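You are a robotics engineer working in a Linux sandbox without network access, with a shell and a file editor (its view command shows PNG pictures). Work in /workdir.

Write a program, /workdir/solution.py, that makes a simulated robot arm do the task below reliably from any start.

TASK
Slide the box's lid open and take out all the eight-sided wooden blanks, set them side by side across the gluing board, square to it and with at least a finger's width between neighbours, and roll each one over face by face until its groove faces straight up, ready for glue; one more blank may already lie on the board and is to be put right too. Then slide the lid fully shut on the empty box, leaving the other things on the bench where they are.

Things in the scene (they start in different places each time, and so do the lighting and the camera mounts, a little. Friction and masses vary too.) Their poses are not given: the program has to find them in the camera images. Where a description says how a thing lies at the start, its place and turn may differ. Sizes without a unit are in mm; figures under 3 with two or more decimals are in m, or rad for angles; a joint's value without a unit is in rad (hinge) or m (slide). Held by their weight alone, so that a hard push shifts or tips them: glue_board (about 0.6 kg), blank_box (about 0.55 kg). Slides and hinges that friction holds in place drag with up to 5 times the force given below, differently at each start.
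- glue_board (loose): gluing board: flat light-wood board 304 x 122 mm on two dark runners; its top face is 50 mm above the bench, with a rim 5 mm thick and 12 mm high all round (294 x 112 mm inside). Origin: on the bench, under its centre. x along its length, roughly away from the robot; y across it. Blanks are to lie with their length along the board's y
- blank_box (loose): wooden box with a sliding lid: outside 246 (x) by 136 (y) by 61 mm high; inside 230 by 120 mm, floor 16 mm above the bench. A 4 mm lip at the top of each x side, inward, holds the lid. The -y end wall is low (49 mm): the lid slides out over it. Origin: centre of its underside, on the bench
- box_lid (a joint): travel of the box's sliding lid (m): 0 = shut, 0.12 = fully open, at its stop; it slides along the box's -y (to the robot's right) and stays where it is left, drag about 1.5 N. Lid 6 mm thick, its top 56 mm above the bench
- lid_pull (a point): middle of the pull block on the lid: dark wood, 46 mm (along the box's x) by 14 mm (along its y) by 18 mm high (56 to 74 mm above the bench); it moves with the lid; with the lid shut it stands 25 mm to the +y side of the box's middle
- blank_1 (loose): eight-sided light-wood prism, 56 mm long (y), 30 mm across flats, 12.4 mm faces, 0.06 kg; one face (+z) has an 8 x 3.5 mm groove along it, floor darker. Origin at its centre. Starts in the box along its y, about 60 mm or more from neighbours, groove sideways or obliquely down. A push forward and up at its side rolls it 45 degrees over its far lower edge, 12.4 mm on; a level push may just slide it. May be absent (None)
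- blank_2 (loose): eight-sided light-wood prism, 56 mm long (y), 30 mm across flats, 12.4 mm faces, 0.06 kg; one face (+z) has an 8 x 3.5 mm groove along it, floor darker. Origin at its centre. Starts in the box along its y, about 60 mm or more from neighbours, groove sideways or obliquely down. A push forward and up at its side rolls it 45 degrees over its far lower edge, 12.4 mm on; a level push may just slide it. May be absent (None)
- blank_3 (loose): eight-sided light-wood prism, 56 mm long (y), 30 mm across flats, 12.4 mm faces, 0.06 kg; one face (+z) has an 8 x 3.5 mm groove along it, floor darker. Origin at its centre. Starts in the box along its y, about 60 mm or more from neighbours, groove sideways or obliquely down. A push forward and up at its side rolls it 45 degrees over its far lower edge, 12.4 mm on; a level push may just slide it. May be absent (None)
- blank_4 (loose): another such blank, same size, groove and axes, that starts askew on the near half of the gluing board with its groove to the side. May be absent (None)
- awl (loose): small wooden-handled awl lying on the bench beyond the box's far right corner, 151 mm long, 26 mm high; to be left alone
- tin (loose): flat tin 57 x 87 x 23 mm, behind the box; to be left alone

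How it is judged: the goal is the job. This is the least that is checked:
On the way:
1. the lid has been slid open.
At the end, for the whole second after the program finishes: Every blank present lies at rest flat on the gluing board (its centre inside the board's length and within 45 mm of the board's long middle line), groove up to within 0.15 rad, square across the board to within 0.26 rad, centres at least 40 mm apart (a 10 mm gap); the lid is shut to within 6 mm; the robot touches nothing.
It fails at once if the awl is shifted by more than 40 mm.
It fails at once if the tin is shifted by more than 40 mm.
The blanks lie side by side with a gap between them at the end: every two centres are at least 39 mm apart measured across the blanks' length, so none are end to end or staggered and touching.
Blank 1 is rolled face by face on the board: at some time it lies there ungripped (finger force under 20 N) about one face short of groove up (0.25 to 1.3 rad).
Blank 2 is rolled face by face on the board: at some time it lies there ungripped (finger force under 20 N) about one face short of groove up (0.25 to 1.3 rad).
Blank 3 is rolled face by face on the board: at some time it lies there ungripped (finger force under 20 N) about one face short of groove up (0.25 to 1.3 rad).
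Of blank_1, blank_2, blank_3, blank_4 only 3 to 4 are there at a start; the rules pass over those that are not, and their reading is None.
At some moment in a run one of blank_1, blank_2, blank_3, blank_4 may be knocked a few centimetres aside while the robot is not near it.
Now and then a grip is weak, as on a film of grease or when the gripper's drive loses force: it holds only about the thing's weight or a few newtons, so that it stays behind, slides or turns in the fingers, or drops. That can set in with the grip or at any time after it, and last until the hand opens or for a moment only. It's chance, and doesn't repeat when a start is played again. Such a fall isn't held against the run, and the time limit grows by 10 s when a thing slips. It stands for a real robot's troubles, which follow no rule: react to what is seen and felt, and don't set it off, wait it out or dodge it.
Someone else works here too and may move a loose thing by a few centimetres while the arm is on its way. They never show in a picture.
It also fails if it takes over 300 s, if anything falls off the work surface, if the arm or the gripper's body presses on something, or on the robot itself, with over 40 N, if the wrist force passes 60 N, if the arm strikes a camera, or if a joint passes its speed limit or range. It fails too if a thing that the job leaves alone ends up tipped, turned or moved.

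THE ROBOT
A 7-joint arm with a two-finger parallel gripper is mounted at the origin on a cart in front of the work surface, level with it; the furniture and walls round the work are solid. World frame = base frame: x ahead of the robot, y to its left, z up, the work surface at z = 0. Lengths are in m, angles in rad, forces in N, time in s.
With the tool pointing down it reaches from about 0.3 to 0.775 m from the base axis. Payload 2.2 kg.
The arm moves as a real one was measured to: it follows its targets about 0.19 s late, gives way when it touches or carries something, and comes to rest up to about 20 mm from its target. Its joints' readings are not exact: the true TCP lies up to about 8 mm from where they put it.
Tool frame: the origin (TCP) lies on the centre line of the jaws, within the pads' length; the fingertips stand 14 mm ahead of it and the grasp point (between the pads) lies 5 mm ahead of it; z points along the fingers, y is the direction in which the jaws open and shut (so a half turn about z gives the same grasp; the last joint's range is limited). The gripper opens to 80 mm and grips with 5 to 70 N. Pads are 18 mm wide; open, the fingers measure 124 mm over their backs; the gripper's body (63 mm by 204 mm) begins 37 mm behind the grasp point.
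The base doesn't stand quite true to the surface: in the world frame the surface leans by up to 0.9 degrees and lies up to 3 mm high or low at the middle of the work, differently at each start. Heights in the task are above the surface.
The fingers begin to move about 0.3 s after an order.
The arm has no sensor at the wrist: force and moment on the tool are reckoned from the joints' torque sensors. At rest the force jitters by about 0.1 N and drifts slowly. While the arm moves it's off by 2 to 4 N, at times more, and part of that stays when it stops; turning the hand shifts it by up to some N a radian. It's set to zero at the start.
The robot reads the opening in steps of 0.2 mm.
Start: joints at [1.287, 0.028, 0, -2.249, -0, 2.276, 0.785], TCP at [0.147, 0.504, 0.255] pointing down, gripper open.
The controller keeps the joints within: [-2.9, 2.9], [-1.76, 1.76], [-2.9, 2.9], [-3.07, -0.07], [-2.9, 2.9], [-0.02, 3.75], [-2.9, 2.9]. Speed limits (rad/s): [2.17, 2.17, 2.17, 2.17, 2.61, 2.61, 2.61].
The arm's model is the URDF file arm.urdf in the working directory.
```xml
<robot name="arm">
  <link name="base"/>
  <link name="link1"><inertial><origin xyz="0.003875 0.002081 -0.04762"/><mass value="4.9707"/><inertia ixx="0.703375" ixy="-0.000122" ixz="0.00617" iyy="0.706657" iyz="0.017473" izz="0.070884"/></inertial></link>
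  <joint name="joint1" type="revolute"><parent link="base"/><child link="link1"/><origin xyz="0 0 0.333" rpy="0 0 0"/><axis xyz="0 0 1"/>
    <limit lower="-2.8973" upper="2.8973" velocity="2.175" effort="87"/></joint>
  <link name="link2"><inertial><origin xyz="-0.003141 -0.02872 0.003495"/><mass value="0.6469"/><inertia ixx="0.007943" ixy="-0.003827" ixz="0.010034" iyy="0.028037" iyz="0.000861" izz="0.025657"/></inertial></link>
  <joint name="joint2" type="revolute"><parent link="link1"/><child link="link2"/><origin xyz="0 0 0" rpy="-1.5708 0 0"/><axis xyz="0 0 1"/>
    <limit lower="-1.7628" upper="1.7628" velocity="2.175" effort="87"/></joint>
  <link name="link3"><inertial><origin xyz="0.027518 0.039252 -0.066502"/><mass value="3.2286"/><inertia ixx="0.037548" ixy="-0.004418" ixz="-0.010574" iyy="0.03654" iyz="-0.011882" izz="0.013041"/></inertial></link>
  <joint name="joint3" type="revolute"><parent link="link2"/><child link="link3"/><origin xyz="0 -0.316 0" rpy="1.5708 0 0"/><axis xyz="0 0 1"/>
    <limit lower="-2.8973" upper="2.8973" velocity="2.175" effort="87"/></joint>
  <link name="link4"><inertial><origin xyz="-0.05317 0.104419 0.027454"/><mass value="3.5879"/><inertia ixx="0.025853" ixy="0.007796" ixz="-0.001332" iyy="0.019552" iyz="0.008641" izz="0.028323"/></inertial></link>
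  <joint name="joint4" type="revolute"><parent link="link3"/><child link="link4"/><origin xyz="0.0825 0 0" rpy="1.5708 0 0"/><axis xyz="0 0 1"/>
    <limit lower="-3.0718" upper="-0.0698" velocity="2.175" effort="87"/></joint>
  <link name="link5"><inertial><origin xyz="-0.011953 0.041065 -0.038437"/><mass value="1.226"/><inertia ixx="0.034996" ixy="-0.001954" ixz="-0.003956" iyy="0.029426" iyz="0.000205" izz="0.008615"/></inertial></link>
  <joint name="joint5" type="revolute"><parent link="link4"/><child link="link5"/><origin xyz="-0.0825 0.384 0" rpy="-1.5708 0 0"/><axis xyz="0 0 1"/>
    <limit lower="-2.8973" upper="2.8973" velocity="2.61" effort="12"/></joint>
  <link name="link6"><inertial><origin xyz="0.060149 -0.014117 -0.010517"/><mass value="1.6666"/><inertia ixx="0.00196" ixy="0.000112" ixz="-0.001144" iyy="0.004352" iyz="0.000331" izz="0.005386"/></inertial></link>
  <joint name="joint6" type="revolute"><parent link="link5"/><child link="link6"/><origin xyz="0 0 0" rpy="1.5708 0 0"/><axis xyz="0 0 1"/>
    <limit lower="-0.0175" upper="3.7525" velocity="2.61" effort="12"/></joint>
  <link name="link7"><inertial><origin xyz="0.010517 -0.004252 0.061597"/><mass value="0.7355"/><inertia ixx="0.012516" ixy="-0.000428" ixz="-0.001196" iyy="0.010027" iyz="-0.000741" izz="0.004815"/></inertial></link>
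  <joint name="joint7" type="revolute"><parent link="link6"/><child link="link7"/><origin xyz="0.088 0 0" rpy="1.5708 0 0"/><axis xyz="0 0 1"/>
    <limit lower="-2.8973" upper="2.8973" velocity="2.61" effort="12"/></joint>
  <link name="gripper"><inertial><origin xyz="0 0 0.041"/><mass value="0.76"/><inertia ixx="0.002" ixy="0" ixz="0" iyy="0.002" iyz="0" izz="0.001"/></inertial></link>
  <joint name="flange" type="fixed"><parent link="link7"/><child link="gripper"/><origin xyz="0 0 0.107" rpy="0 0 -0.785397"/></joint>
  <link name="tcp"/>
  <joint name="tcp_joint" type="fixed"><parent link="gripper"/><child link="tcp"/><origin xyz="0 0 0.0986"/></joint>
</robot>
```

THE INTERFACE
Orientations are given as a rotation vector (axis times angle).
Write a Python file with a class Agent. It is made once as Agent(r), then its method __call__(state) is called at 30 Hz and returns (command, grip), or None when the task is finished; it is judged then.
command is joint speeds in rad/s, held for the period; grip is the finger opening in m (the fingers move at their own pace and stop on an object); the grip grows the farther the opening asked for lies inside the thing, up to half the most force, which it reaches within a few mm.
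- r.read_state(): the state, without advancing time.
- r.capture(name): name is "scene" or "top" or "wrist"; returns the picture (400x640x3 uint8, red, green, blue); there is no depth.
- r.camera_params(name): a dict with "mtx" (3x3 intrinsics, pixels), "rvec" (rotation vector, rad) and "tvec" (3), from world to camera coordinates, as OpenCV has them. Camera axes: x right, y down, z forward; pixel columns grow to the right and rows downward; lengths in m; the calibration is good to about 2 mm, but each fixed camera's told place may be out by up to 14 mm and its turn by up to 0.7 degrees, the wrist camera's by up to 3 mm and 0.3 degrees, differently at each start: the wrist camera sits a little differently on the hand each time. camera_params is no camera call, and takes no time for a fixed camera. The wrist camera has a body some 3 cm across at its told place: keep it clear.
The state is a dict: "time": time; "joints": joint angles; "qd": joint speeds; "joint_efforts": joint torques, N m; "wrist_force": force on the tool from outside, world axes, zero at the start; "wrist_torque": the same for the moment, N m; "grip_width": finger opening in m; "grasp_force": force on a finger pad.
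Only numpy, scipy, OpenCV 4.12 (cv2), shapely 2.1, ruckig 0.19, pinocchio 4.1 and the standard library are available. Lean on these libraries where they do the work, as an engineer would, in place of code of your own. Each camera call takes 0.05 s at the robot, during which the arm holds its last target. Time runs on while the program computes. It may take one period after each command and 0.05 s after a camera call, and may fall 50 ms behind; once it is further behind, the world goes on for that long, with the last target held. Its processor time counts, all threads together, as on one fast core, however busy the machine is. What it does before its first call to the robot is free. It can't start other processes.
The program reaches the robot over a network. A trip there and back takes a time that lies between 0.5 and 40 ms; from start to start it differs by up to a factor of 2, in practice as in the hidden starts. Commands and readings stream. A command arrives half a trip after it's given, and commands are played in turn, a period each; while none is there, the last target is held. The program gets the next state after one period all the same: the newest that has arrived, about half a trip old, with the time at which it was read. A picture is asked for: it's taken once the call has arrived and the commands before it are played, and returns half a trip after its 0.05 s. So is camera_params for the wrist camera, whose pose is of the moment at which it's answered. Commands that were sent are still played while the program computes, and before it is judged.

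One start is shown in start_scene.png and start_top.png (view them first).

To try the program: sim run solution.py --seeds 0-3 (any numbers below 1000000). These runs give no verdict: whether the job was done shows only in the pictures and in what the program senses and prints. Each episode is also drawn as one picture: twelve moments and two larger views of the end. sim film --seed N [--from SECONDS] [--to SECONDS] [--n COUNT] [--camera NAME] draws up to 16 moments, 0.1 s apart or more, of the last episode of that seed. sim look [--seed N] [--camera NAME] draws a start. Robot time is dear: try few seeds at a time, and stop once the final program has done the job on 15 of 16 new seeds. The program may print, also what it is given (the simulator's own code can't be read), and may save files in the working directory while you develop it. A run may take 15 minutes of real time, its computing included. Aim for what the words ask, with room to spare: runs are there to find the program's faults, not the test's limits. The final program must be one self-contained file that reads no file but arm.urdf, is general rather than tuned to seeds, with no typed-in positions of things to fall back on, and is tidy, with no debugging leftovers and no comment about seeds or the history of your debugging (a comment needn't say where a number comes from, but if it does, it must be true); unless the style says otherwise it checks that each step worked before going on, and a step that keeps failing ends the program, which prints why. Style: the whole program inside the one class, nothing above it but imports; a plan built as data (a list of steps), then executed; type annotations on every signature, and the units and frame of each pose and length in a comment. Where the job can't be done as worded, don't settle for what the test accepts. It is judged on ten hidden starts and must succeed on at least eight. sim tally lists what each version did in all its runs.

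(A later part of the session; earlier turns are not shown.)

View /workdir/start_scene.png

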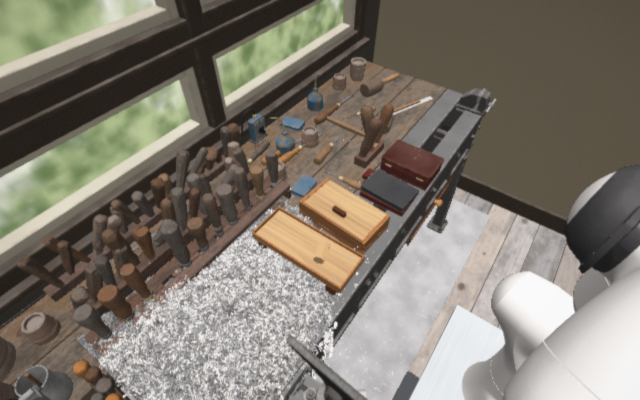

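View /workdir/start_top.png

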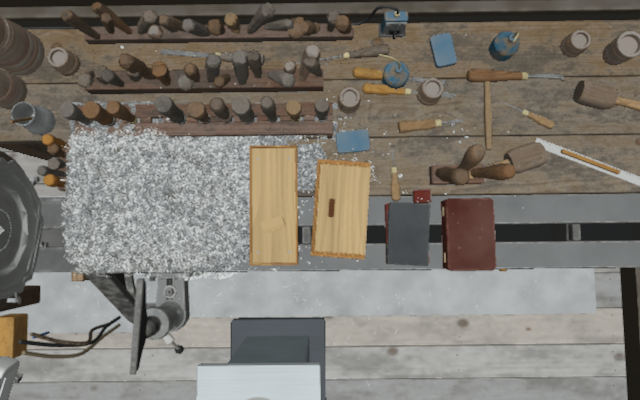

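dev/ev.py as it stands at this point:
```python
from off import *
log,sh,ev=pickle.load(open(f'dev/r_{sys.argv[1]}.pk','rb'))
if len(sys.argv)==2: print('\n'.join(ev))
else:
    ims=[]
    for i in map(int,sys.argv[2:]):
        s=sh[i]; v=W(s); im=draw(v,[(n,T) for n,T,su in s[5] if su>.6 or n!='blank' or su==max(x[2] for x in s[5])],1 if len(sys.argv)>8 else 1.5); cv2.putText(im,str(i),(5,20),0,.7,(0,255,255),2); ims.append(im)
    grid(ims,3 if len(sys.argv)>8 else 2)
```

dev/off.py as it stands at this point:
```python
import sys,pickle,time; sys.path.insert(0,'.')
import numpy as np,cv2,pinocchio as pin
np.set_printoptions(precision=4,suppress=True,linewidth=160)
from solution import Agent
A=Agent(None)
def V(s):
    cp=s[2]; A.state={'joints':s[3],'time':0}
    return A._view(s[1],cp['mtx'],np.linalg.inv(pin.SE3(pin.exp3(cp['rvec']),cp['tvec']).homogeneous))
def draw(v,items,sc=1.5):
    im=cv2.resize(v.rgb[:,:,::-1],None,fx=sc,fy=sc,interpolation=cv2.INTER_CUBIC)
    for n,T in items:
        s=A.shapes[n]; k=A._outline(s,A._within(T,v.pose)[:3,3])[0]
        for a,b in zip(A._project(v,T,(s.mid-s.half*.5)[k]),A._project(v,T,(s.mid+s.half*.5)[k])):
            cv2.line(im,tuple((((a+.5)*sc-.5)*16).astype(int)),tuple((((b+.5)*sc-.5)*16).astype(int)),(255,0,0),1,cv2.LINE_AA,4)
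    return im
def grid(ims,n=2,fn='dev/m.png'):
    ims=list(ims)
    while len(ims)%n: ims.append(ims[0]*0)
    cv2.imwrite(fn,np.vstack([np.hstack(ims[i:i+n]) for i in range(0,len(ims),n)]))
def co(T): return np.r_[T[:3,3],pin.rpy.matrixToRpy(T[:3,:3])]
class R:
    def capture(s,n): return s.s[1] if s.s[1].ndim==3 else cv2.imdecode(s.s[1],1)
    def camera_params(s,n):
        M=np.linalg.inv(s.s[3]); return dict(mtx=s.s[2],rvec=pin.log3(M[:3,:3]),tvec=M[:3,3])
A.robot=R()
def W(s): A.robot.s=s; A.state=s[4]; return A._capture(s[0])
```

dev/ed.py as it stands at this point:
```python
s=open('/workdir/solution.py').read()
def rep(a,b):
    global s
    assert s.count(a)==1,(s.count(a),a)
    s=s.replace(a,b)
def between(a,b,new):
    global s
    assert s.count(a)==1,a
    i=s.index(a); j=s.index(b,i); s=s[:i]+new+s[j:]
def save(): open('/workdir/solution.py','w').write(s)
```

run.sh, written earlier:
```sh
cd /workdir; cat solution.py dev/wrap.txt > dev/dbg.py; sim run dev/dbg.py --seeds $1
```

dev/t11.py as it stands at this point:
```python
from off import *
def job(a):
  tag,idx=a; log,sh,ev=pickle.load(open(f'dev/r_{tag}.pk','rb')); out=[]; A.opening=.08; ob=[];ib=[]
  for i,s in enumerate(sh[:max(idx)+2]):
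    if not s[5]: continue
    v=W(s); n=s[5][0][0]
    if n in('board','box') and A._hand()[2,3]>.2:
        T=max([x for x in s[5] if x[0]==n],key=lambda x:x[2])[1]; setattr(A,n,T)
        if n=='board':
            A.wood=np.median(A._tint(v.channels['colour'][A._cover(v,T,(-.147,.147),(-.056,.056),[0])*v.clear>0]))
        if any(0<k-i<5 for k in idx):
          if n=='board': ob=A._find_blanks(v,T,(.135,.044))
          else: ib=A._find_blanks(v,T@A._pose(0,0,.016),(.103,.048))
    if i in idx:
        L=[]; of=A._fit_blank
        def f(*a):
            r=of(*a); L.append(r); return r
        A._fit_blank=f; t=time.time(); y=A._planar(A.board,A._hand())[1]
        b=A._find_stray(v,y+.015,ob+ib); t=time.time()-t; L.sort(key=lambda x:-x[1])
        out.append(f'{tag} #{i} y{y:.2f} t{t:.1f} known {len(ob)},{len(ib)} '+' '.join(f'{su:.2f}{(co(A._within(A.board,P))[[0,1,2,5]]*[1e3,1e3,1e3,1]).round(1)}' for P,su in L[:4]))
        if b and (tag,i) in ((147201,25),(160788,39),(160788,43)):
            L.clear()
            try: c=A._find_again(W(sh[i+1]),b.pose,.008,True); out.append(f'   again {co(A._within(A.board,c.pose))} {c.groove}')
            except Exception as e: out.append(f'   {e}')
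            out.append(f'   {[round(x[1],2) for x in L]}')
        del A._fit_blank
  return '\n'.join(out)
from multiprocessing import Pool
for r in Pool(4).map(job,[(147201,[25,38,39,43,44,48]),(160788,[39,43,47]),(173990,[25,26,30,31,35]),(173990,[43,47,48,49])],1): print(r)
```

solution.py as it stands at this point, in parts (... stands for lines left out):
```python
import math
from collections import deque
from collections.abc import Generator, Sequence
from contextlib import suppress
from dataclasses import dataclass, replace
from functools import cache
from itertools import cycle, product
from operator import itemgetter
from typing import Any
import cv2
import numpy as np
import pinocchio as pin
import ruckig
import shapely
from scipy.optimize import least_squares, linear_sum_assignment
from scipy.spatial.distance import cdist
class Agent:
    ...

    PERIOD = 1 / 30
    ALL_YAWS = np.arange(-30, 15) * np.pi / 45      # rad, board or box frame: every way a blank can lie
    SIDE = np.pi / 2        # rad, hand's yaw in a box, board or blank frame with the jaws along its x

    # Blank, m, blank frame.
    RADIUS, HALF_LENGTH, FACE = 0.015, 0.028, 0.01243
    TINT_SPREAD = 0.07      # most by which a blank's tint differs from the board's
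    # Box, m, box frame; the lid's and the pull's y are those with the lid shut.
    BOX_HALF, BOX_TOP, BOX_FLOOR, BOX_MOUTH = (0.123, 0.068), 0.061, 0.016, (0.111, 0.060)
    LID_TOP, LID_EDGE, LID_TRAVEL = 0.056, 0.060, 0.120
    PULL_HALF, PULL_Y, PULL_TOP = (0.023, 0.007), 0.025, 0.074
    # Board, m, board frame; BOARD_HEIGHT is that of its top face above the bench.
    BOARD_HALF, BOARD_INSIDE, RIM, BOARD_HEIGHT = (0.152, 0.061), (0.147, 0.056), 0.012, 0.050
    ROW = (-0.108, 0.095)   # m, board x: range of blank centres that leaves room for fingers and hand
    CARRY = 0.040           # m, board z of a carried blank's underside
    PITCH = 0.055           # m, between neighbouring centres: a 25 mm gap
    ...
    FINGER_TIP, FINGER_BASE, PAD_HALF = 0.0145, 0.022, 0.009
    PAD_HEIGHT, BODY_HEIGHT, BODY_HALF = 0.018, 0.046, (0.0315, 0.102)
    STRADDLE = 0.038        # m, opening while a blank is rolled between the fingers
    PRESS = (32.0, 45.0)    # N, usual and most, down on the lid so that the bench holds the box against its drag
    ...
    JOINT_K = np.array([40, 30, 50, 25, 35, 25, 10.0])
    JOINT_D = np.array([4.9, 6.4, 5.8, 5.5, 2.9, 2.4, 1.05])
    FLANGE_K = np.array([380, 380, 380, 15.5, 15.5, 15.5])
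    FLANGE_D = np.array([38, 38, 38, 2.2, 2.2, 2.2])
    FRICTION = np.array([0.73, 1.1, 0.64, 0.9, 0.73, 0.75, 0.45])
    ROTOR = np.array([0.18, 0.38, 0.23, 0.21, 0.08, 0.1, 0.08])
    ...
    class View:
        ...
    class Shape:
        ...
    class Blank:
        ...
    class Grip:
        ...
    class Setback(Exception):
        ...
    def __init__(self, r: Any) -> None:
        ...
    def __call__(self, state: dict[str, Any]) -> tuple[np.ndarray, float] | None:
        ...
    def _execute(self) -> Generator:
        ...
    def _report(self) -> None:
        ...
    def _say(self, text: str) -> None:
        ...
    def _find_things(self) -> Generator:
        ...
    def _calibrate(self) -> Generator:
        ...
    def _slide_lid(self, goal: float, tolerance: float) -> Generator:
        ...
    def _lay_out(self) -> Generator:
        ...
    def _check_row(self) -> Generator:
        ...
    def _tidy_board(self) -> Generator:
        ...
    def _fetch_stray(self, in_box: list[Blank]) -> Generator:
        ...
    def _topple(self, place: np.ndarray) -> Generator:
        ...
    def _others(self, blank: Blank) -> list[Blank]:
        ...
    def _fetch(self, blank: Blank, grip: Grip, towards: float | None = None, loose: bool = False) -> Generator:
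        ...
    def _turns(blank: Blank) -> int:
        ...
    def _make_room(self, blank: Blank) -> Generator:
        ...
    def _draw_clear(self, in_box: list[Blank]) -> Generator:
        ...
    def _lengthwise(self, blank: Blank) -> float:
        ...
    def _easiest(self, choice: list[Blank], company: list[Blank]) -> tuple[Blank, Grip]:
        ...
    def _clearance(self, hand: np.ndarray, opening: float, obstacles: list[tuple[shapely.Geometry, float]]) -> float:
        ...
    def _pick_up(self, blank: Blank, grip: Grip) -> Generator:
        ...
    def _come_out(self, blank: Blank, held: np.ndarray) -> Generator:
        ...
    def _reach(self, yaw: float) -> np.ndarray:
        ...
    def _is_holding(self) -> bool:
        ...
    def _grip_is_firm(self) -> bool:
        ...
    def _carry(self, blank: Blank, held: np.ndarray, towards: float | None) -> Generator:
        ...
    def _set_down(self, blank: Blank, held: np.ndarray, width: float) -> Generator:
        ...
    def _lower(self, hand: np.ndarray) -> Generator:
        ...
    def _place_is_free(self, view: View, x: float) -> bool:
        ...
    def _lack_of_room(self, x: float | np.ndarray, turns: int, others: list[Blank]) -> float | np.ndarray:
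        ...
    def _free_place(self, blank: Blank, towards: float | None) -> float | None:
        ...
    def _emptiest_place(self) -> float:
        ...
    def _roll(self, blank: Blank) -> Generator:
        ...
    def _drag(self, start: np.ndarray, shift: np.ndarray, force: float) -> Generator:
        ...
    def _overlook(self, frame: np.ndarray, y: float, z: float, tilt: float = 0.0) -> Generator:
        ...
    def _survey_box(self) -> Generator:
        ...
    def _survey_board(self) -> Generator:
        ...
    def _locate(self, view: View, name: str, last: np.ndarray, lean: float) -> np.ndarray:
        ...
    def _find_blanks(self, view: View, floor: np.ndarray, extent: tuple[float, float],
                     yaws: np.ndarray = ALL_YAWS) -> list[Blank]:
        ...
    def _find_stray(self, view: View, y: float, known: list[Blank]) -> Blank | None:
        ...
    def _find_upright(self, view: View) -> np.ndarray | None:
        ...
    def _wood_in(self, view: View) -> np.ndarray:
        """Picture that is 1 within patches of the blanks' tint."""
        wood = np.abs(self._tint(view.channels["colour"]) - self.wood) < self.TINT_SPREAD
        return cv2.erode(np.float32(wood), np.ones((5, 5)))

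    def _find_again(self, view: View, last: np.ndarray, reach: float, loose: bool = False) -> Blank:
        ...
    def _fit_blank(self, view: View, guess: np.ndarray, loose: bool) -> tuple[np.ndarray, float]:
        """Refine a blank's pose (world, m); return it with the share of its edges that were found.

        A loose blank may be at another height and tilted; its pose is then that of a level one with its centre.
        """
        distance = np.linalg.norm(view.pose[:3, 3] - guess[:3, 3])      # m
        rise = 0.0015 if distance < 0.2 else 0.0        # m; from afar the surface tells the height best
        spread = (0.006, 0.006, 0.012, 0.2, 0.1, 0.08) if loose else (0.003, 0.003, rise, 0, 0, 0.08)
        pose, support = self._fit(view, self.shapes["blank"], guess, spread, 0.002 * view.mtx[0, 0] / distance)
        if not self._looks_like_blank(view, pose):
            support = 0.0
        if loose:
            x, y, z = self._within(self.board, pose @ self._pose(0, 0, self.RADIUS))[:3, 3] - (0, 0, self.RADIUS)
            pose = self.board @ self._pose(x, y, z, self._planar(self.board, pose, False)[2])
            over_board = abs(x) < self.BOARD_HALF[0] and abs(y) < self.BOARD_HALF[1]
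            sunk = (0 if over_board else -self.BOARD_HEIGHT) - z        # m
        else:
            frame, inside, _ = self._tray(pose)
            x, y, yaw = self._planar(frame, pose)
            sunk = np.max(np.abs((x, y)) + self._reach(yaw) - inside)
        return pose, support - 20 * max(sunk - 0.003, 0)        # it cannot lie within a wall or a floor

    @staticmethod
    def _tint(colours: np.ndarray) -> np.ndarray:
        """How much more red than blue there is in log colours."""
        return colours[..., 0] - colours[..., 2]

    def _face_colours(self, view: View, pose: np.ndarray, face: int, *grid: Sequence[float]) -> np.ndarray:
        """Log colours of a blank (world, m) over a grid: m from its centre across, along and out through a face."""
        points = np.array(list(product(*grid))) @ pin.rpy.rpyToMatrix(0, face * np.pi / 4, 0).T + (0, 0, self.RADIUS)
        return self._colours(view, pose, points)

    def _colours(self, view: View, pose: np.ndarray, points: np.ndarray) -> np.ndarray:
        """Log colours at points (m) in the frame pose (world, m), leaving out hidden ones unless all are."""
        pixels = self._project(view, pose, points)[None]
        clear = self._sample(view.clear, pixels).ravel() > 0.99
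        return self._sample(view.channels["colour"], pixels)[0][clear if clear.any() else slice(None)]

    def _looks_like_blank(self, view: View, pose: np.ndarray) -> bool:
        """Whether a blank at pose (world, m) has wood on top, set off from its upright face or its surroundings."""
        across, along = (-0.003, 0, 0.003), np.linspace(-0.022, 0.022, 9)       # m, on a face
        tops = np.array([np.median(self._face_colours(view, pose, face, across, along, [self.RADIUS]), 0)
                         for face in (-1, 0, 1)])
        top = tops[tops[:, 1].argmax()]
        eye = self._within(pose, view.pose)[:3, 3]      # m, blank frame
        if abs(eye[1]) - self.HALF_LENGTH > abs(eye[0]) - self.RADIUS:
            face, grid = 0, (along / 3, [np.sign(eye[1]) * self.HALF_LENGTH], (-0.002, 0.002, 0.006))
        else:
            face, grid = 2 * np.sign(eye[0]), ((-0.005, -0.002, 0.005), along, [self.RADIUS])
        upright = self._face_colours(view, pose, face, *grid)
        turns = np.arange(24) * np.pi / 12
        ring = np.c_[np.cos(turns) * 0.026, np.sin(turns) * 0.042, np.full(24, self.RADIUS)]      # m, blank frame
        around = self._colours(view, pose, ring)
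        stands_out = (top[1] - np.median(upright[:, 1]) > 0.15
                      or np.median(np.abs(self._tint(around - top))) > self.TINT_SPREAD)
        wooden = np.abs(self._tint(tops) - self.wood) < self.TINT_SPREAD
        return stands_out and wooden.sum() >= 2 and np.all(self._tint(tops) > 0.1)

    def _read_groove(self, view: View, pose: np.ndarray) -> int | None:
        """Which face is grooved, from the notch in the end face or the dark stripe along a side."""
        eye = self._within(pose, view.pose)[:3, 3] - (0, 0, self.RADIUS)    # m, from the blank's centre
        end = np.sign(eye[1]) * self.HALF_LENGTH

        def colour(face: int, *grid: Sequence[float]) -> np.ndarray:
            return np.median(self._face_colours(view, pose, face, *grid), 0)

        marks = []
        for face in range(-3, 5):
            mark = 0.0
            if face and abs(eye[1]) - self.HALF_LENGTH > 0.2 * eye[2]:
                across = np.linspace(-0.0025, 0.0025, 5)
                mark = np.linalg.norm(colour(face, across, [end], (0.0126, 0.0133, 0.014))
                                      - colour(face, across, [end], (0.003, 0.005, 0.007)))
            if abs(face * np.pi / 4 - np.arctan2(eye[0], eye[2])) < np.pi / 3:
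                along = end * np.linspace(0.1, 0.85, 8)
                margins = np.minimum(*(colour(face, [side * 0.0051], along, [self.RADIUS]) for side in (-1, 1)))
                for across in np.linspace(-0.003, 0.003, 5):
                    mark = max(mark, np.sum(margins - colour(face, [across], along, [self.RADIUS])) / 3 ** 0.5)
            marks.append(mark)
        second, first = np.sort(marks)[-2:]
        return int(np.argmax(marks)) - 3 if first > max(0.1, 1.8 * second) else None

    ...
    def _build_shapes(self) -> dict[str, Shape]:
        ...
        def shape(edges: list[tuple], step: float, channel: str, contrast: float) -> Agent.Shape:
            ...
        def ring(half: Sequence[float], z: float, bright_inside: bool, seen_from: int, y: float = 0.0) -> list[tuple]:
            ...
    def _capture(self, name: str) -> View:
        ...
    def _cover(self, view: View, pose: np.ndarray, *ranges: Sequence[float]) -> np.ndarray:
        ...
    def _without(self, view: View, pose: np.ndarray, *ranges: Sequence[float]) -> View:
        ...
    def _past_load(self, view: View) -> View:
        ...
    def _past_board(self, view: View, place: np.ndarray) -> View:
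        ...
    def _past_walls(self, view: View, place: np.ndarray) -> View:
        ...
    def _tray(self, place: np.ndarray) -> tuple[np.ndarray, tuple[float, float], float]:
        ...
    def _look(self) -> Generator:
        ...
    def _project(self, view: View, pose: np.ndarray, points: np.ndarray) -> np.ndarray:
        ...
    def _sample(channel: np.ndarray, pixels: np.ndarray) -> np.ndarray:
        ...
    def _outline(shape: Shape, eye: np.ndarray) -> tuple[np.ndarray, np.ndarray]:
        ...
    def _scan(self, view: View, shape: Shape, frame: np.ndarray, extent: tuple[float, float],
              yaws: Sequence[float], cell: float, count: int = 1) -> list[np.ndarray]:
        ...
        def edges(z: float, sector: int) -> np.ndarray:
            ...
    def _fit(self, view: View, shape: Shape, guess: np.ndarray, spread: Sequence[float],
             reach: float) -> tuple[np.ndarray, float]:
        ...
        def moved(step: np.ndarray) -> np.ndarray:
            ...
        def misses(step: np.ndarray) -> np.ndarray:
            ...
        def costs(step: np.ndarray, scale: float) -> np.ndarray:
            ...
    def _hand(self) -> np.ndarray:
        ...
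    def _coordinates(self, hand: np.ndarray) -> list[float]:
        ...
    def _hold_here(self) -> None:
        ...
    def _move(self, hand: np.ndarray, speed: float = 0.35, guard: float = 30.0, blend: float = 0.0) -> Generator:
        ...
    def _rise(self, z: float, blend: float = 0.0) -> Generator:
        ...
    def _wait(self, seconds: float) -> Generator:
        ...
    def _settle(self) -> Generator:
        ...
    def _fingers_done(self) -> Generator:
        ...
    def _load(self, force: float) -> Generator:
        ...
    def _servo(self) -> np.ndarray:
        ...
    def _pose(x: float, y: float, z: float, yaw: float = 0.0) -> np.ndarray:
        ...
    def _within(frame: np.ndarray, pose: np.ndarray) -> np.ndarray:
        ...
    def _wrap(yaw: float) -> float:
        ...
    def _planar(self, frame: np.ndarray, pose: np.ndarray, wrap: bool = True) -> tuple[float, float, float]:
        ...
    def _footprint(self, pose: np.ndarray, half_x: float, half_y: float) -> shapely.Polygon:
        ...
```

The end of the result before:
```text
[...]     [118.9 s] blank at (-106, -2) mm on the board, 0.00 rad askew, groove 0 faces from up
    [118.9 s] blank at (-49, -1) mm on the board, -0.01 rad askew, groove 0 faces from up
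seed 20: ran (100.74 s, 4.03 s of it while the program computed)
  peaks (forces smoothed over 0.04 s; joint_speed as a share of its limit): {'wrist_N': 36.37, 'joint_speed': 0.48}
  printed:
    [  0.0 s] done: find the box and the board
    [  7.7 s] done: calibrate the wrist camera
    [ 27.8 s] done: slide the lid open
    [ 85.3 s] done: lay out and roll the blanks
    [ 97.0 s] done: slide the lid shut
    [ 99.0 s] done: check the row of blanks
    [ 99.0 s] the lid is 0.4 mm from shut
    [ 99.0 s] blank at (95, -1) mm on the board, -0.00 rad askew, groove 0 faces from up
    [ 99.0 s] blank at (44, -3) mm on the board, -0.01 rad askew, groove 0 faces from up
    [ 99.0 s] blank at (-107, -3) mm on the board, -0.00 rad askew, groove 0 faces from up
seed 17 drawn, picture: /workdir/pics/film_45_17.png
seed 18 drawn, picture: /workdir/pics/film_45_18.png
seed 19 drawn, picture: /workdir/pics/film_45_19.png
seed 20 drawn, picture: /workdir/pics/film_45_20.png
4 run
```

```bash
cd /workdir && sed -i 's/s.bad>5/s.bad>int(os.environ.get("BAD",3))/' dev/wrap.txt; bash dev/run.sh 17 | tail -12; python dev/ev.py 138814 | awk '$1>26' | cut -c1-130
```

```text
    tag 138814
    [  0.0 s] done: find the box and the board
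    [  7.3 s] done: calibrate the wrist camera
    [ 27.8 s] done: slide the lid open
    [ 42.1 s] lay out and roll the blanks: the blank is not where it was
    [ 55.7 s] lay out and roll the blanks: the blank is not where it was
    [ 70.7 s] lay out and roll the blanks: the hand met something in its way
    [ 84.2 s] lay out and roll the blanks: the blank is not where it was
    rolls ['-2@69', '-1@81']
    fix [-0.327   0.5412 -1.3079] lid 117.7 final []
seed 17 drawn, picture: /workdir/pics/film_46_17.png
1 run
27.8 #10 box [ 0.5426 -0.2518  0.0021 -0.0052 -0.0125  0.0377] 1.00
27.8 #10 lid [ 0.5474 -0.3695  0.0028 -0.0052 -0.0125  0.0377] 1.00
27.8 SAY done: slide the lid open
29.6 #11 board [ 0.5465 -0.0534  0.0559 -0.0017 -0.0131 -0.0281] 1.00
29.6 #11   blank(board) [-0.0759  0.0017  0.      0.4233] groove -2 [0.91] hand [ 91.19    15.8073 181.1882]
31.5 #12   blank(board) [-0.0782  0.0037 -0.0009  0.4244] groove -2 [1.] hand [ 1.5029 -3.2015 44.1985]
35.5 #13 board [ 0.5449 -0.0527  0.055  -0.0018 -0.0131 -0.0245] 0.96
37.9 #14   blank(board) [ 0.0693  0.0008 -0.0012 -0.0025] groove -2 [1.] hand [ 0.2704 -0.7638  8.5803]
40.0 #15   blank(board) [ 0.0815  0.0004 -0.0014 -0.0052] groove -1 [1.] hand [-0.2275  0.396  23.2337]
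42.1 SAY lay out and roll the blanks: the blank is not where it was
44.0 #17 board [ 0.5464 -0.0533  0.0563 -0.0027 -0.0138 -0.0272] 1.00
46.3 #18 box [ 0.5424 -0.2523  0.002  -0.0054 -0.0136  0.0376] 1.00
46.3 #18 lid [ 0.5472 -0.3699  0.0027 -0.0054 -0.0136  0.0376] 1.00
55.7 SAY lay out and roll the blanks: the blank is not where it was
58.0 #23 board [ 0.5467 -0.0532  0.0561 -0.0001 -0.0125 -0.0283] 1.00
60.1 #24 box [ 0.5424 -0.252   0.002  -0.0049 -0.0124  0.0379] 1.00
60.1 #24 lid [ 0.5472 -0.3697  0.0026 -0.0049 -0.0124  0.0379] 1.00
69.2 #28   blank(board) [ 0.0282 -0.2009 -0.0374  0.022 ] groove 3 [] hand [-0.5025 -3.7415 63.0313]
70.7 SAY lay out and roll the blanks: the hand met something in its way
73.2 #29 board [ 0.5466 -0.0533  0.056  -0.0017 -0.0133 -0.0267] 1.00
75.3 #30 box [ 0.5424 -0.2523  0.002  -0.0054 -0.0132  0.0383] 1.00
75.3 #30 lid [ 0.5472 -0.3699  0.0026 -0.0054 -0.0132  0.0383] 1.00
84.2 SAY lay out and roll the blanks: the blank is not where it was
```

```bash
cd /workdir && python dev/ev.py 138814 11 15 16 17 18 28; cat > dev/t16.py <<'E'
from off import *
log,sh,ev=pickle.load(open('dev/r_138814.pk','rb'))
for i in (11,17):
    v=W(sh[i]); T=sh[i][5][0][1]; print(np.median(A._tint(v.channels['colour'][A._cover(v,T,(-.147,.147),(-.056,.056),[0])*v.clear>0])))
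for i in (11,15,16,17,18):
  v=W(sh[i])
  for n,P,su in sorted([x for x in sh[i][5] if x[0]=='blank'],key=lambda x:-x[2])[:3]:
    tops=np.array([np.median(A._face_colours(v,P,f,(-0.003, 0, 0.003), np.linspace(-0.022, 0.022, 9),[.015]),0) for f in (-1,0,1)])
    print(i,P[:3,3],'%.2f'%su,A._tint(tops),tops[:,1])
E
python dev/t16.py
```

View /workdir/dev/m.png

```text
0.35135555
0.35249758
11 [ 0.4706 -0.0496  0.0549] 0.91 [0.4109 0.3541 0.4329] [4.8773 5.0755 5.0385]
11 [ 0.4432 -0.0399  0.0546] 0.42 [0.3604 0.3502 0.3521] [5.0574 5.0192 5.0424]
11 [ 0.4753 -0.0608  0.055 ] 0.34 [0.4092 0.3558 0.4338] [4.8822 5.0746 5.0386]
15 [ 0.6279 -0.0553  0.0556] 1.00 [0.3948 0.3561 0.4278] [4.9588 5.0441 4.9788]
15 [ 0.6279 -0.0553  0.0556] 1.00 [0.3944 0.3566 0.4276] [4.9598 5.0444 4.9789]
15 [ 0.6313 -0.0586  0.0504] 0.38 [0.3721 0.3553 0.4273] [4.7628 5.0429 4.9784]
16 [ 0.6403 -0.0558  0.0558] 1.00 [0.4098 0.4387 0.4275] [4.8996 4.4966 4.998 ]
16 [ 0.6403 -0.0558  0.0558] 1.00 [0.4097 0.4384 0.4274] [4.8996 4.5042 4.9981]
16 [ 0.6403 -0.0558  0.0558] 1.00 [0.4099 0.4387 0.4275] [4.8994 4.4966 4.998 ]
17 [ 0.642  -0.0566  0.0576] 0.92 [0.4114 0.4481 0.4312] [4.9105 4.3797 5.0164]
17 [ 0.6668 -0.067   0.058 ] 0.56 [0.3774 0.349  0.3455] [5.0196 5.022  5.0017]
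17 [ 0.6417 -0.0656  0.0576] 0.48 [0.4102 0.4397 0.4284] [4.9082 4.3954 5.015 ]
18 [ 0.5695 -0.2584  0.0184] 0.93 [0.4269 0.3592 0.436 ] [5.123  5.292  5.2287]
18 [ 0.5351 -0.2426  0.0179] 0.91 [0.4292 0.3624 0.4371] [5.1271 5.2869 5.2237]
18 [ 0.5498 -0.2326  0.018 ] 0.56 [0.431  0.4351 0.434 ] [5.1265 5.2265 5.2271]
```

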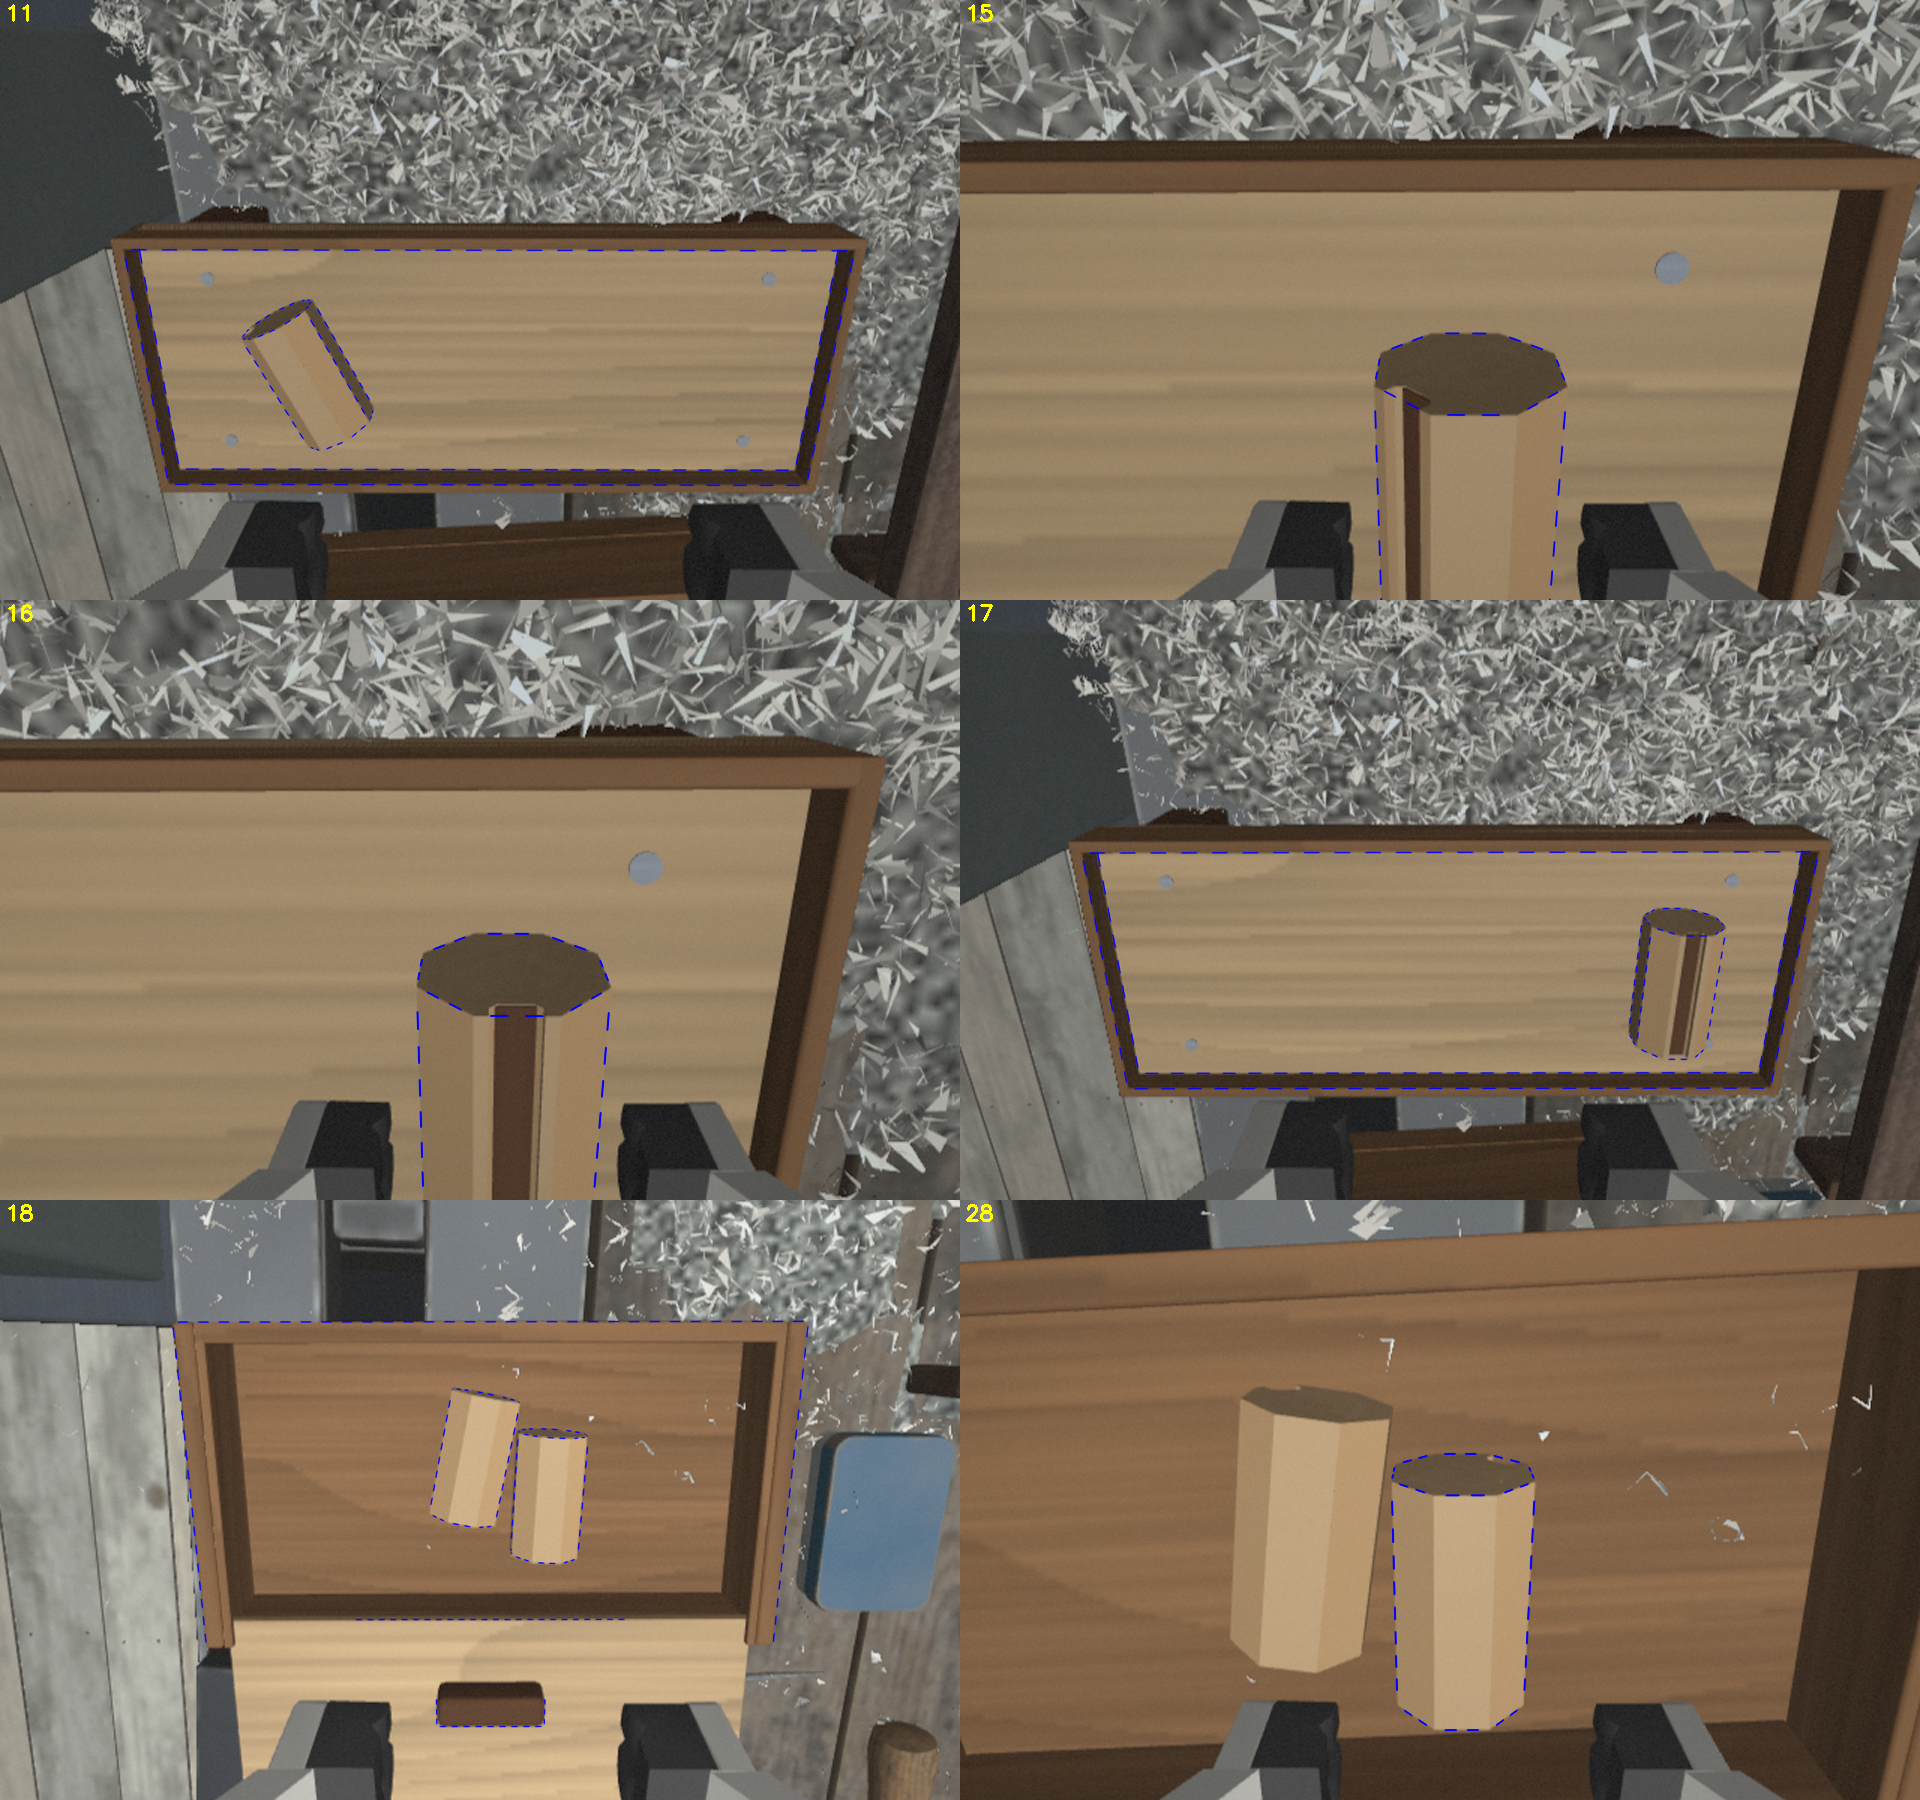

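```bash
cd /workdir && cat > dev/e21.py <<'E'
from ed import *
rep('''    TINT_SPREAD = 0.07      # most by which a blank's tint differs from the board's
''','')
rep('''        wood = np.abs(self._tint(view.channels["colour"]) - self.wood) < self.TINT_SPREAD
        return cv2.erode(np.float32(wood), np.ones((5, 5)))
''','''        return cv2.erode(np.float32(self._is_wood(view.channels["colour"])), np.ones((5, 5)))
''')
rep('''    def _face_colours(''','''    def _is_wood(self, colours: np.ndarray) -> np.ndarray:
        """Which log colours have about the board's tint, allowing for glare that pales the board."""
        return np.abs(self._tint(colours) - self.wood - 0.03) < 0.1

    def _face_colours(''')
rep('if not self._looks_like_blank(view, pose):','if not self._looks_like_blank(view, pose, loose):')
rep('def _looks_like_blank(self, view: View, pose: np.ndarray)','def _looks_like_blank(self, view: View, pose: np.ndarray, loose: bool)')
between('''        stands_out = (top[1]''','''    def _read_groove''','''        stands_out = (top[1] - np.median(upright[:, 1]) > 0.15
                      or np.percentile(np.abs(self._tint(around - top)), 65) > 0.08)
        wooden = self._is_wood(tops).sum() >= 2 if loose else self._tint(top) < self.wood + 0.22
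        return stands_out and wooden and np.all(self._tint(tops) > 0.1)

''')
save()
E
cd dev && python e21.py; cd ..; grep -n TINT_SPREAD solution.py; python dev/t6.py dev/r_*.pk dev/old/r_*.pk dev/old/d_*.pk | cut -c1-260; sed -i "s#dev/r_{tag}#dev/old/d_{tag}#" dev/t11.py; sed -i 's/(147201,\[25,38,39,43,44,48\]),//' dev/t11.py; python dev/t11.py | sed 's/np.float64//g' | cut -c1-140
```

```text
dev/r_133674.pk t1.14
 1a:-2 10x:??? 11a:-2 17a:0 18x:??? 21a:20 27a:00 28x:? 38a:000 39x:? 46a:0000 47x: 48x: 51a:0000
 true [((0.83), 1, 0), ((0.85), 38, 0), ((0.86), 27, 0), ((0.87), 11, 0), ((0.87), 38, 0)] maxrank 1
 false [((0.5), 10), ((0.5), 28), ((0.53), 28), ((0.58), 28)]
 close 
dev/r_137240.pk t1.01
 1a:-2 10x:??? 11a:-2 17a:0 18x:??? 25a:00 26x:?? 32a:000 33x:-3 35a:000 36x:? 39a:000 44a:00-10 49a:0000 51a:0000 53a:0000 55a:0000 57a:0000
 true [((0.84), 17, 0), ((0.84), 39, 0), ((0.84), 44, 0), ((0.84), 49, 0), ((0.84), 51, 0)] maxrank 1
 false [((0.43), 26), ((0.48), 18), ((0.5), 36), ((0.58), 10)]
 close 34:None/1.00
dev/r_138618.pk t1.07
 1a:-2 10x:?? 11a:-2 17a:0 18x:?? 25a:00 28a:00 29x:? 35a:000 36x: 37x: 40a:000
 true [((0.84), 11, 0), ((0.87), 25, 0), ((0.87), 40, 1), ((0.88), 17, 0), ((0.88), 35, 0)] maxrank 1
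 false [((0.49), 10), ((0.49), 18), ((0.52), 18), ((0.62), 10)]
 close 
dev/r_138814.pk t1.14
 1a:-2 10x:?? 11a:-2 17a:0 18x:?? 23a:0 24x:?? 29a:0 30x:??
 true [((0.81), 30, 1), ((0.86), 24, 0), ((0.88), 1, 0), ((0.91), 10, 0), ((0.91), 11, 0)] maxrank 1
 false [((0.47), 29), ((0.48), 23), ((0.49), 29), ((0.5), 23)]
 close 34:FAIL/0.04
dev/r_147201.pk t0.98
 1a:-2 10x:??? 11a:-2 17a:0 19a:0 20x:??? 22a:0 23x:?? 26a:0 27x:?? 33a:00 34x:?? 36a:00 37x:?? 39a:00 40x:? 45a:0 47a:0 49a:0 53a:000 59a:000 60x:? 62a:000 63x:? 69a:-1000 74a:0000 75x: 76x: 79a:0000
 true [((0.81), 79, 1), ((0.83), 33, 0), ((0.83), 36, 0), ((0.83), 39, 0), ((0.83), 49, 0)] maxrank 5
 false [((0.42), 10), ((0.42), 63), ((0.45), 27), ((0.52), 20)]
 close 14:-2/0.88 16:0/0.88 18:0/0.71 32:0/0.88 50:FAIL/0.00 54:0/0.88 58:0/0.88 67:-2/0.88 73:0/0.88
dev/r_148411.pk t0.93
 1a: 10x:??? 11a: 12x:??? 18a:0 19x:?? 22a:0-3 29a:00 30x:? 37a:000 38x: 39x: 42a:000
 true [((0.83), 37, 0), ((0.83), 42, 1), ((0.84), 12, 0), ((0.84), 19, 0), ((0.84), 42, 0)] maxrank 1
 false [((0.48), 12), ((0.48), 19), ((0.5), 30), ((0.5), 42)]
 close 17:0/0.88 20:None/1.00 23:-3/0.88 28:0/0.88
dev/r_160788.pk t1.06
 1a:-2 10x:?? 11a:-2 17a:0 18x:?? 21a:-30 28a:00 29x:? 31a:00 32x:? 34a:00 35x:1 37a:00 38x: 45a:000 46x: 47x: 50a:000
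 true [((0.87), 28, 0), ((0.87), 45, 0), ((0.88), 11, 0), ((0.88), 18, 1), ((0.88), 21, 0)] maxrank 1
 false [((0.43), 50), ((0.47), 32), ((0.48), 29), ((0.51), 32)]
 close 19:None/0.78 42:FAIL/0.33
dev/r_166776.pk t1.07
 1a:-2 9x:??? 10a:-2 16a:0 17x:??? 23a:00 24x:?? 32a:000 33x:? 35a:000 36x:? 38a:000 39x:1 42a:1000 47a:0000 48x: 49x: 52a:0000
 true [((0.71), 17, 0), ((0.72), 9, 0), ((0.72), 24, 0), ((0.82), 38, 0), ((0.82), 42, 1)] maxrank 1
 false [((0.34), 9), ((0.34), 49), ((0.41), 49), ((0.43), 48)]
 close 14:-1/0.88 21:1/0.56 25:None/0.93 29:-2/0.82 30:-1/0.88 31:0/0.82 34:None/0.51 37:None/0.56 43:1/0.61 45:1/0.87
dev/r_173990.pk t1.01
 1a:-2 10x:??? 11a:-2 17a:0 18x:??? 20a:0 21x:??1 23a:0 24x:?? 31a:00 32x:?? 34a:00 35x:?? 37a:00 38x:? 43a:00 44x:? 49a:00 50x:?4 55a:00 56x:?4 62a:00 63x:? 68a:00 69x:? 74a:00 75x:? 80a:00 81x:?
 true [((0.69), 50, 2), ((0.69), 56, 2), ((0.76), 35, 1), ((0.88), 31, 0), ((0.88), 37, 0)] maxrank 2
 false [((0.56), 81), ((0.62), 38), ((0.62), 63), ((0.62), 75)]
 close 22:None/1.00 33:None/1.00 36:None/0.66 61:FAIL/-0.00 79:FAIL/-0.41 86:FAIL/-0.00
dev/old/r_140470.pk t0.99
 1a:-2 6x:??? 7a:-2 13a:0 14x:??? 20a:00 21x:?? 28a:000 31a:000 32x:? 36a:000 37x:? 41a:000 42x:? 49a:0000 50x: 51x: 54a:0000
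 true [((0.83), 6, 0), ((0.83), 37, 0), ((0.83), 54, 1), ((0.88), 28, 5), ((0.88), 31, 1)] maxrank 5
 false [((0.55), 37), ((0.57), 6), ((0.57), 14), ((0.67), 14)]
 close 
dev/old/r_142628.pk t0.90
 1a:-2 6x:??? 7a:? 8x:??? 13a:?-2 14x:?? 17a:?-2 18x:?? 21a:?-2 22x:?? 25a:?-2 26x:??
 true [((0.81), 6, 0), ((0.81), 14, 0), ((0.86), 8, 0), ((0.86), 8, 0), ((0.86), 18, 0)] maxrank 1
 false [((0.54), 6), ((0.54), 18), ((0.54), 22), ((0.59), 14)]
 close 
dev/old/r_145464.pk t0.88
 1a:-2 6x:?? 7a:? 13a:0 14x:?? 20a:00 21x:? 23a:00 24x:? 31a:000 32x: 33x: 36a:000
 true [((0.84), 6, 0), ((0.84), 36, 0), ((0.87), 13, 0), ((0.87), 20, 0), ((0.87), 31, 0)] maxrank 0
 false [((0.39), 33), ((0.4), 14), ((0.4), 24), ((0.41), 6)]
 close 22:None/0.99
dev/old/r_147056.pk t0.85
 1a:-2 6x:??? 7a:-2 13a:0 14x:??? 21a:00 22x:?? 29a:000 30x:? 32a:000 33x:? 39a:0000 40x: 43a:0000 44x: 46a:0000 47x: 50a:0000 51x: 53a:0000 54x: 57a:0000 58x:
 true [((0.83), 46, 1), ((0.83), 53, 1), ((0.87), 29, 0), ((0.87), 32, 0), ((0.87), 39, 0)] maxrank 1
 false [((0.44), 39), ((0.44), 43), ((0.44), 57), ((0.47), 29)]
 close 31:None/0.91 42:FAIL/-0.25 45:FAIL/0.31 49:FAIL/-0.39 52:FAIL/0.00 56:FAIL/-0.39 60:FAIL/-0.23
dev/old/r_149217.pk t0.91
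 1a:-2 6x:??? 7a:? 8x:??? 10a:? 11x:??? 15a:?-3 22a:0? 23x:?? 28a:-20 33a:1-2
 true [((0.81), 6, 0), ((0.82), 33, 0), ((0.83), 8, 0), ((0.83), 11, 0), ((0.83), 28, 0)] maxrank 0
 false [((0.58), 23), ((0.58), 23), ((0.62), 6), ((0.67), 6)]
 close 16:-3/0.88
dev/old/r_161369.pk t0.93
 1a:? 6x:??? 7a:-2 13a:0 14x:??? 21a:00 24a:00 25x:?? 31a:000 32x:? 39a:0000 40x: 41x: 44a:0000
 true [((0.83), 21, 0), ((0.83), 31, 0), ((0.83), 39, 0), ((0.83), 44, 0), ((0.84), 6, 0)] maxrank 1
 false [((0.46), 6), ((0.46), 14), ((0.47), 14), ((0.51), 14)]
 close 
dev/old/r_190176.pk t0.89
 1a:-2 6x:??? 7a:? 13a:0 14x:??? 21a:00 22x:?? 29a:000 30x:? 32a:000 33x:? 35a:000 36x:? 38a:000 39x:? 44a:0010 49a:0000 50x: 51x: 54a:0000
 true [((0.81), 21, 0), ((0.81), 22, 0), ((0.81), 30, 0), ((0.81), 54, 0), ((0.82), 44, 0)] maxrank 5
 false [((0.5), 6), ((0.5), 32), ((0.59), 14), ((0.64), 6)]
 close 
dev/old/d_147201.pk t0.99
 1a:-2 10x:??? 11a:-2 17a:0 20a:0 21x:??? 23a:0 24x:?? 30a:00 31x:?? 33a:00 34x:?? 36a:00 37x:? 41a:00 42x:? 46a:00 47x:? 50a:00 51x:? 54a:00 55x:? 58a:00 59x:? 62a:00 63x:? 67a:-10 72a:00 73x:? 77a:00 78x:?
 true [((0.81), 17, 0), ((0.83), 30, 0), ((0.83), 41, 0), ((0.83), 46, 0), ((0.83), 67, 0)] maxrank 1
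 false [((0.39), 34), ((0.41), 77), ((0.42), 24), ((0.49), 21)]
 close 14:-2/0.88 16:0/0.88 18:0/0.71 29:0/0.88 40:FAIL/0.47 45:None/0.55 53:FAIL/-0.14 66:FAIL/0.00 76:FAIL/0.00
dev/old/d_160788.pk t0.91
 1a:-2 10x:?? 11a:-2 17a:0 18x:?? 21a:-30 28a:00 29x:? 31a:00 32x:1 34a:00 35x:1 37a:00 38x: 41a:00 42x: 45a:00 46x: 49a:00 50x: 53a:00 54x: 57a:00 58x: 61a:00 62x: 65a:00 66x: 69a:00 70x:
 true [((0.84), 18, 1), ((0.85), 10, 1), ((0.87), 28, 0), ((0.87), 37, 0), ((0.87), 41, 0)] maxrank 1
 false [((0.42), 61), ((0.43), 65), ((0.45), 29), ((0.46), 57)]
 close 19:None/0.62 36:1/0.89
dev/old/d_173990.pk t0.90
 1a:-2 10x:??? 11a:-2 17a:0 18x:??? 20a:0 21x:??? 23a:0 24x:?? 28a:0 29x:?? 33a:0 34x:?? 37a:0 38x:?? 41a:0 42x:?? 45a:0 46x:?? 51a:0 52x:?? 55a:0 56x:??
 true [((0.87), 23, 0), ((0.88), 28, 0), ((0.88), 33, 0), ((0.88), 37, 0), ((0.88), 51, 0)] maxrank 1
 false [((0.51), 17), ((0.52), 20), ((0.54), 23), ((0.56), 20)]
 close 27:FAIL/0.00 32:FAIL/0.00 50:FAIL/0.29 59:FAIL/0.00
160788 #39 y-0.15 t0.8 known 2,0 1.00[-68.  -88.3 -50.7   0.3] 0.65[-64.8 -99.4 -50.5   0.3] 0.43[-100.5 -209.2  -47.3    0.1] 0.35[   2.  -
   again [-0.0683 -0.0845 -0.0522  0.     -0.      0.2849] None
   [(0.65), (1.0), (0.67)]
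160788 #43 y-0.15 t1.1 known 2,0 0.94[-67.8 -88.4 -49.7   0.3] 0.65[-64.8 -99.4 -50.3   0.3] 0.41[ 104.3 -179.8  -58.2   -1.4] 0.30[ -99.4 -
   again [-0.0682 -0.0847 -0.0519  0.     -0.      0.2839] None
   [(0.78), (0.54), (1.0)]
160788 #47 y-0.15 t0.9 known 2,0 0.94[-67.7 -88.3 -50.2   0.3] 0.65[-64.8 -98.4 -49.8   0.3] 0.37[   2.4 -188.9  -60.9   -1.6] 0.34[  73.8 -
173990 #25 y-0.15 t1.0 known 1,2 0.86[ -13.3 -103.5  -51.3    0.2] 0.44[ 113.1 -201.   -40.6    0.5] 0.36[ 105.6 -201.   -50.5   -0.1] 0.34[
173990 #26 y-0.00 t2.8 known 1,2 0.64[117.1  27.8  15.   -0. ] 0.60[97.2 41.2 13.8 -1.6] 0.50[98.7 40.8 10.9 -1.6] 0.49[-16.8 -52.2 -12.2   
173990 #30 y-0.15 t1.3 known 1,2 0.94[ -13.3 -102.7  -50.1    0.2] 0.44[ 104.7 -208.9  -48.    -0. ] 0.44[-116.9 -201.8  -50.2    0. ] 0.36[
173990 #31 y-0.00 t3.4 known 1,2 0.65[119.9  28.5  11.3  -0. ] 0.63[98.6 41.8 11.4 -1.6] 0.63[98.6 41.8 11.4 -1.6] 0.57[-15.2 -62.  -30.1   
173990 #35 y-0.15 t1.4 known 1,2 1.00[ -13.3 -102.7  -52.4    0.2] 0.42[ 104.5 -207.2  -48.4   -0. ] 0.40[ 106.6 -199.   -49.1   -0.2] 0.36[
173990 #43 y-0.15 t0.9 known 1,2 1.00[ -13.3 -103.4  -52.9    0.2] 0.46[ 114.1 -200.7  -40.4    0.5] 0.45[ 104.3 -208.1  -47.5   -0. ] 0.30[
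173990 #47 y-0.15 t1.0 known 1,2 0.95[ -13.2 -102.6  -49.9    0.2] 0.44[ 105.1 -207.9  -48.5    0. ] 0.39[  69.6 -177.6  -37.8   -1.6] 0.39[
173990 #48 y-0.00 t3.1 known 1,2 0.64[-102.7   41.5   10.6   -1.6] 0.59[118.7  28.5  12.1  -0. ] 0.50[98.5 41.8 11.5 -1.6] 0.50[98.5 41.8 11
173990 #49 y-0.25 t3.7 known 1,2 0.77[ 118.2 -207.6  -31.    -0. ] 0.71[ 103.4 -279.4  -49.5   -0. ] 0.62[  77.2 -282.8  -21.8   -1.5] 0.59[
```

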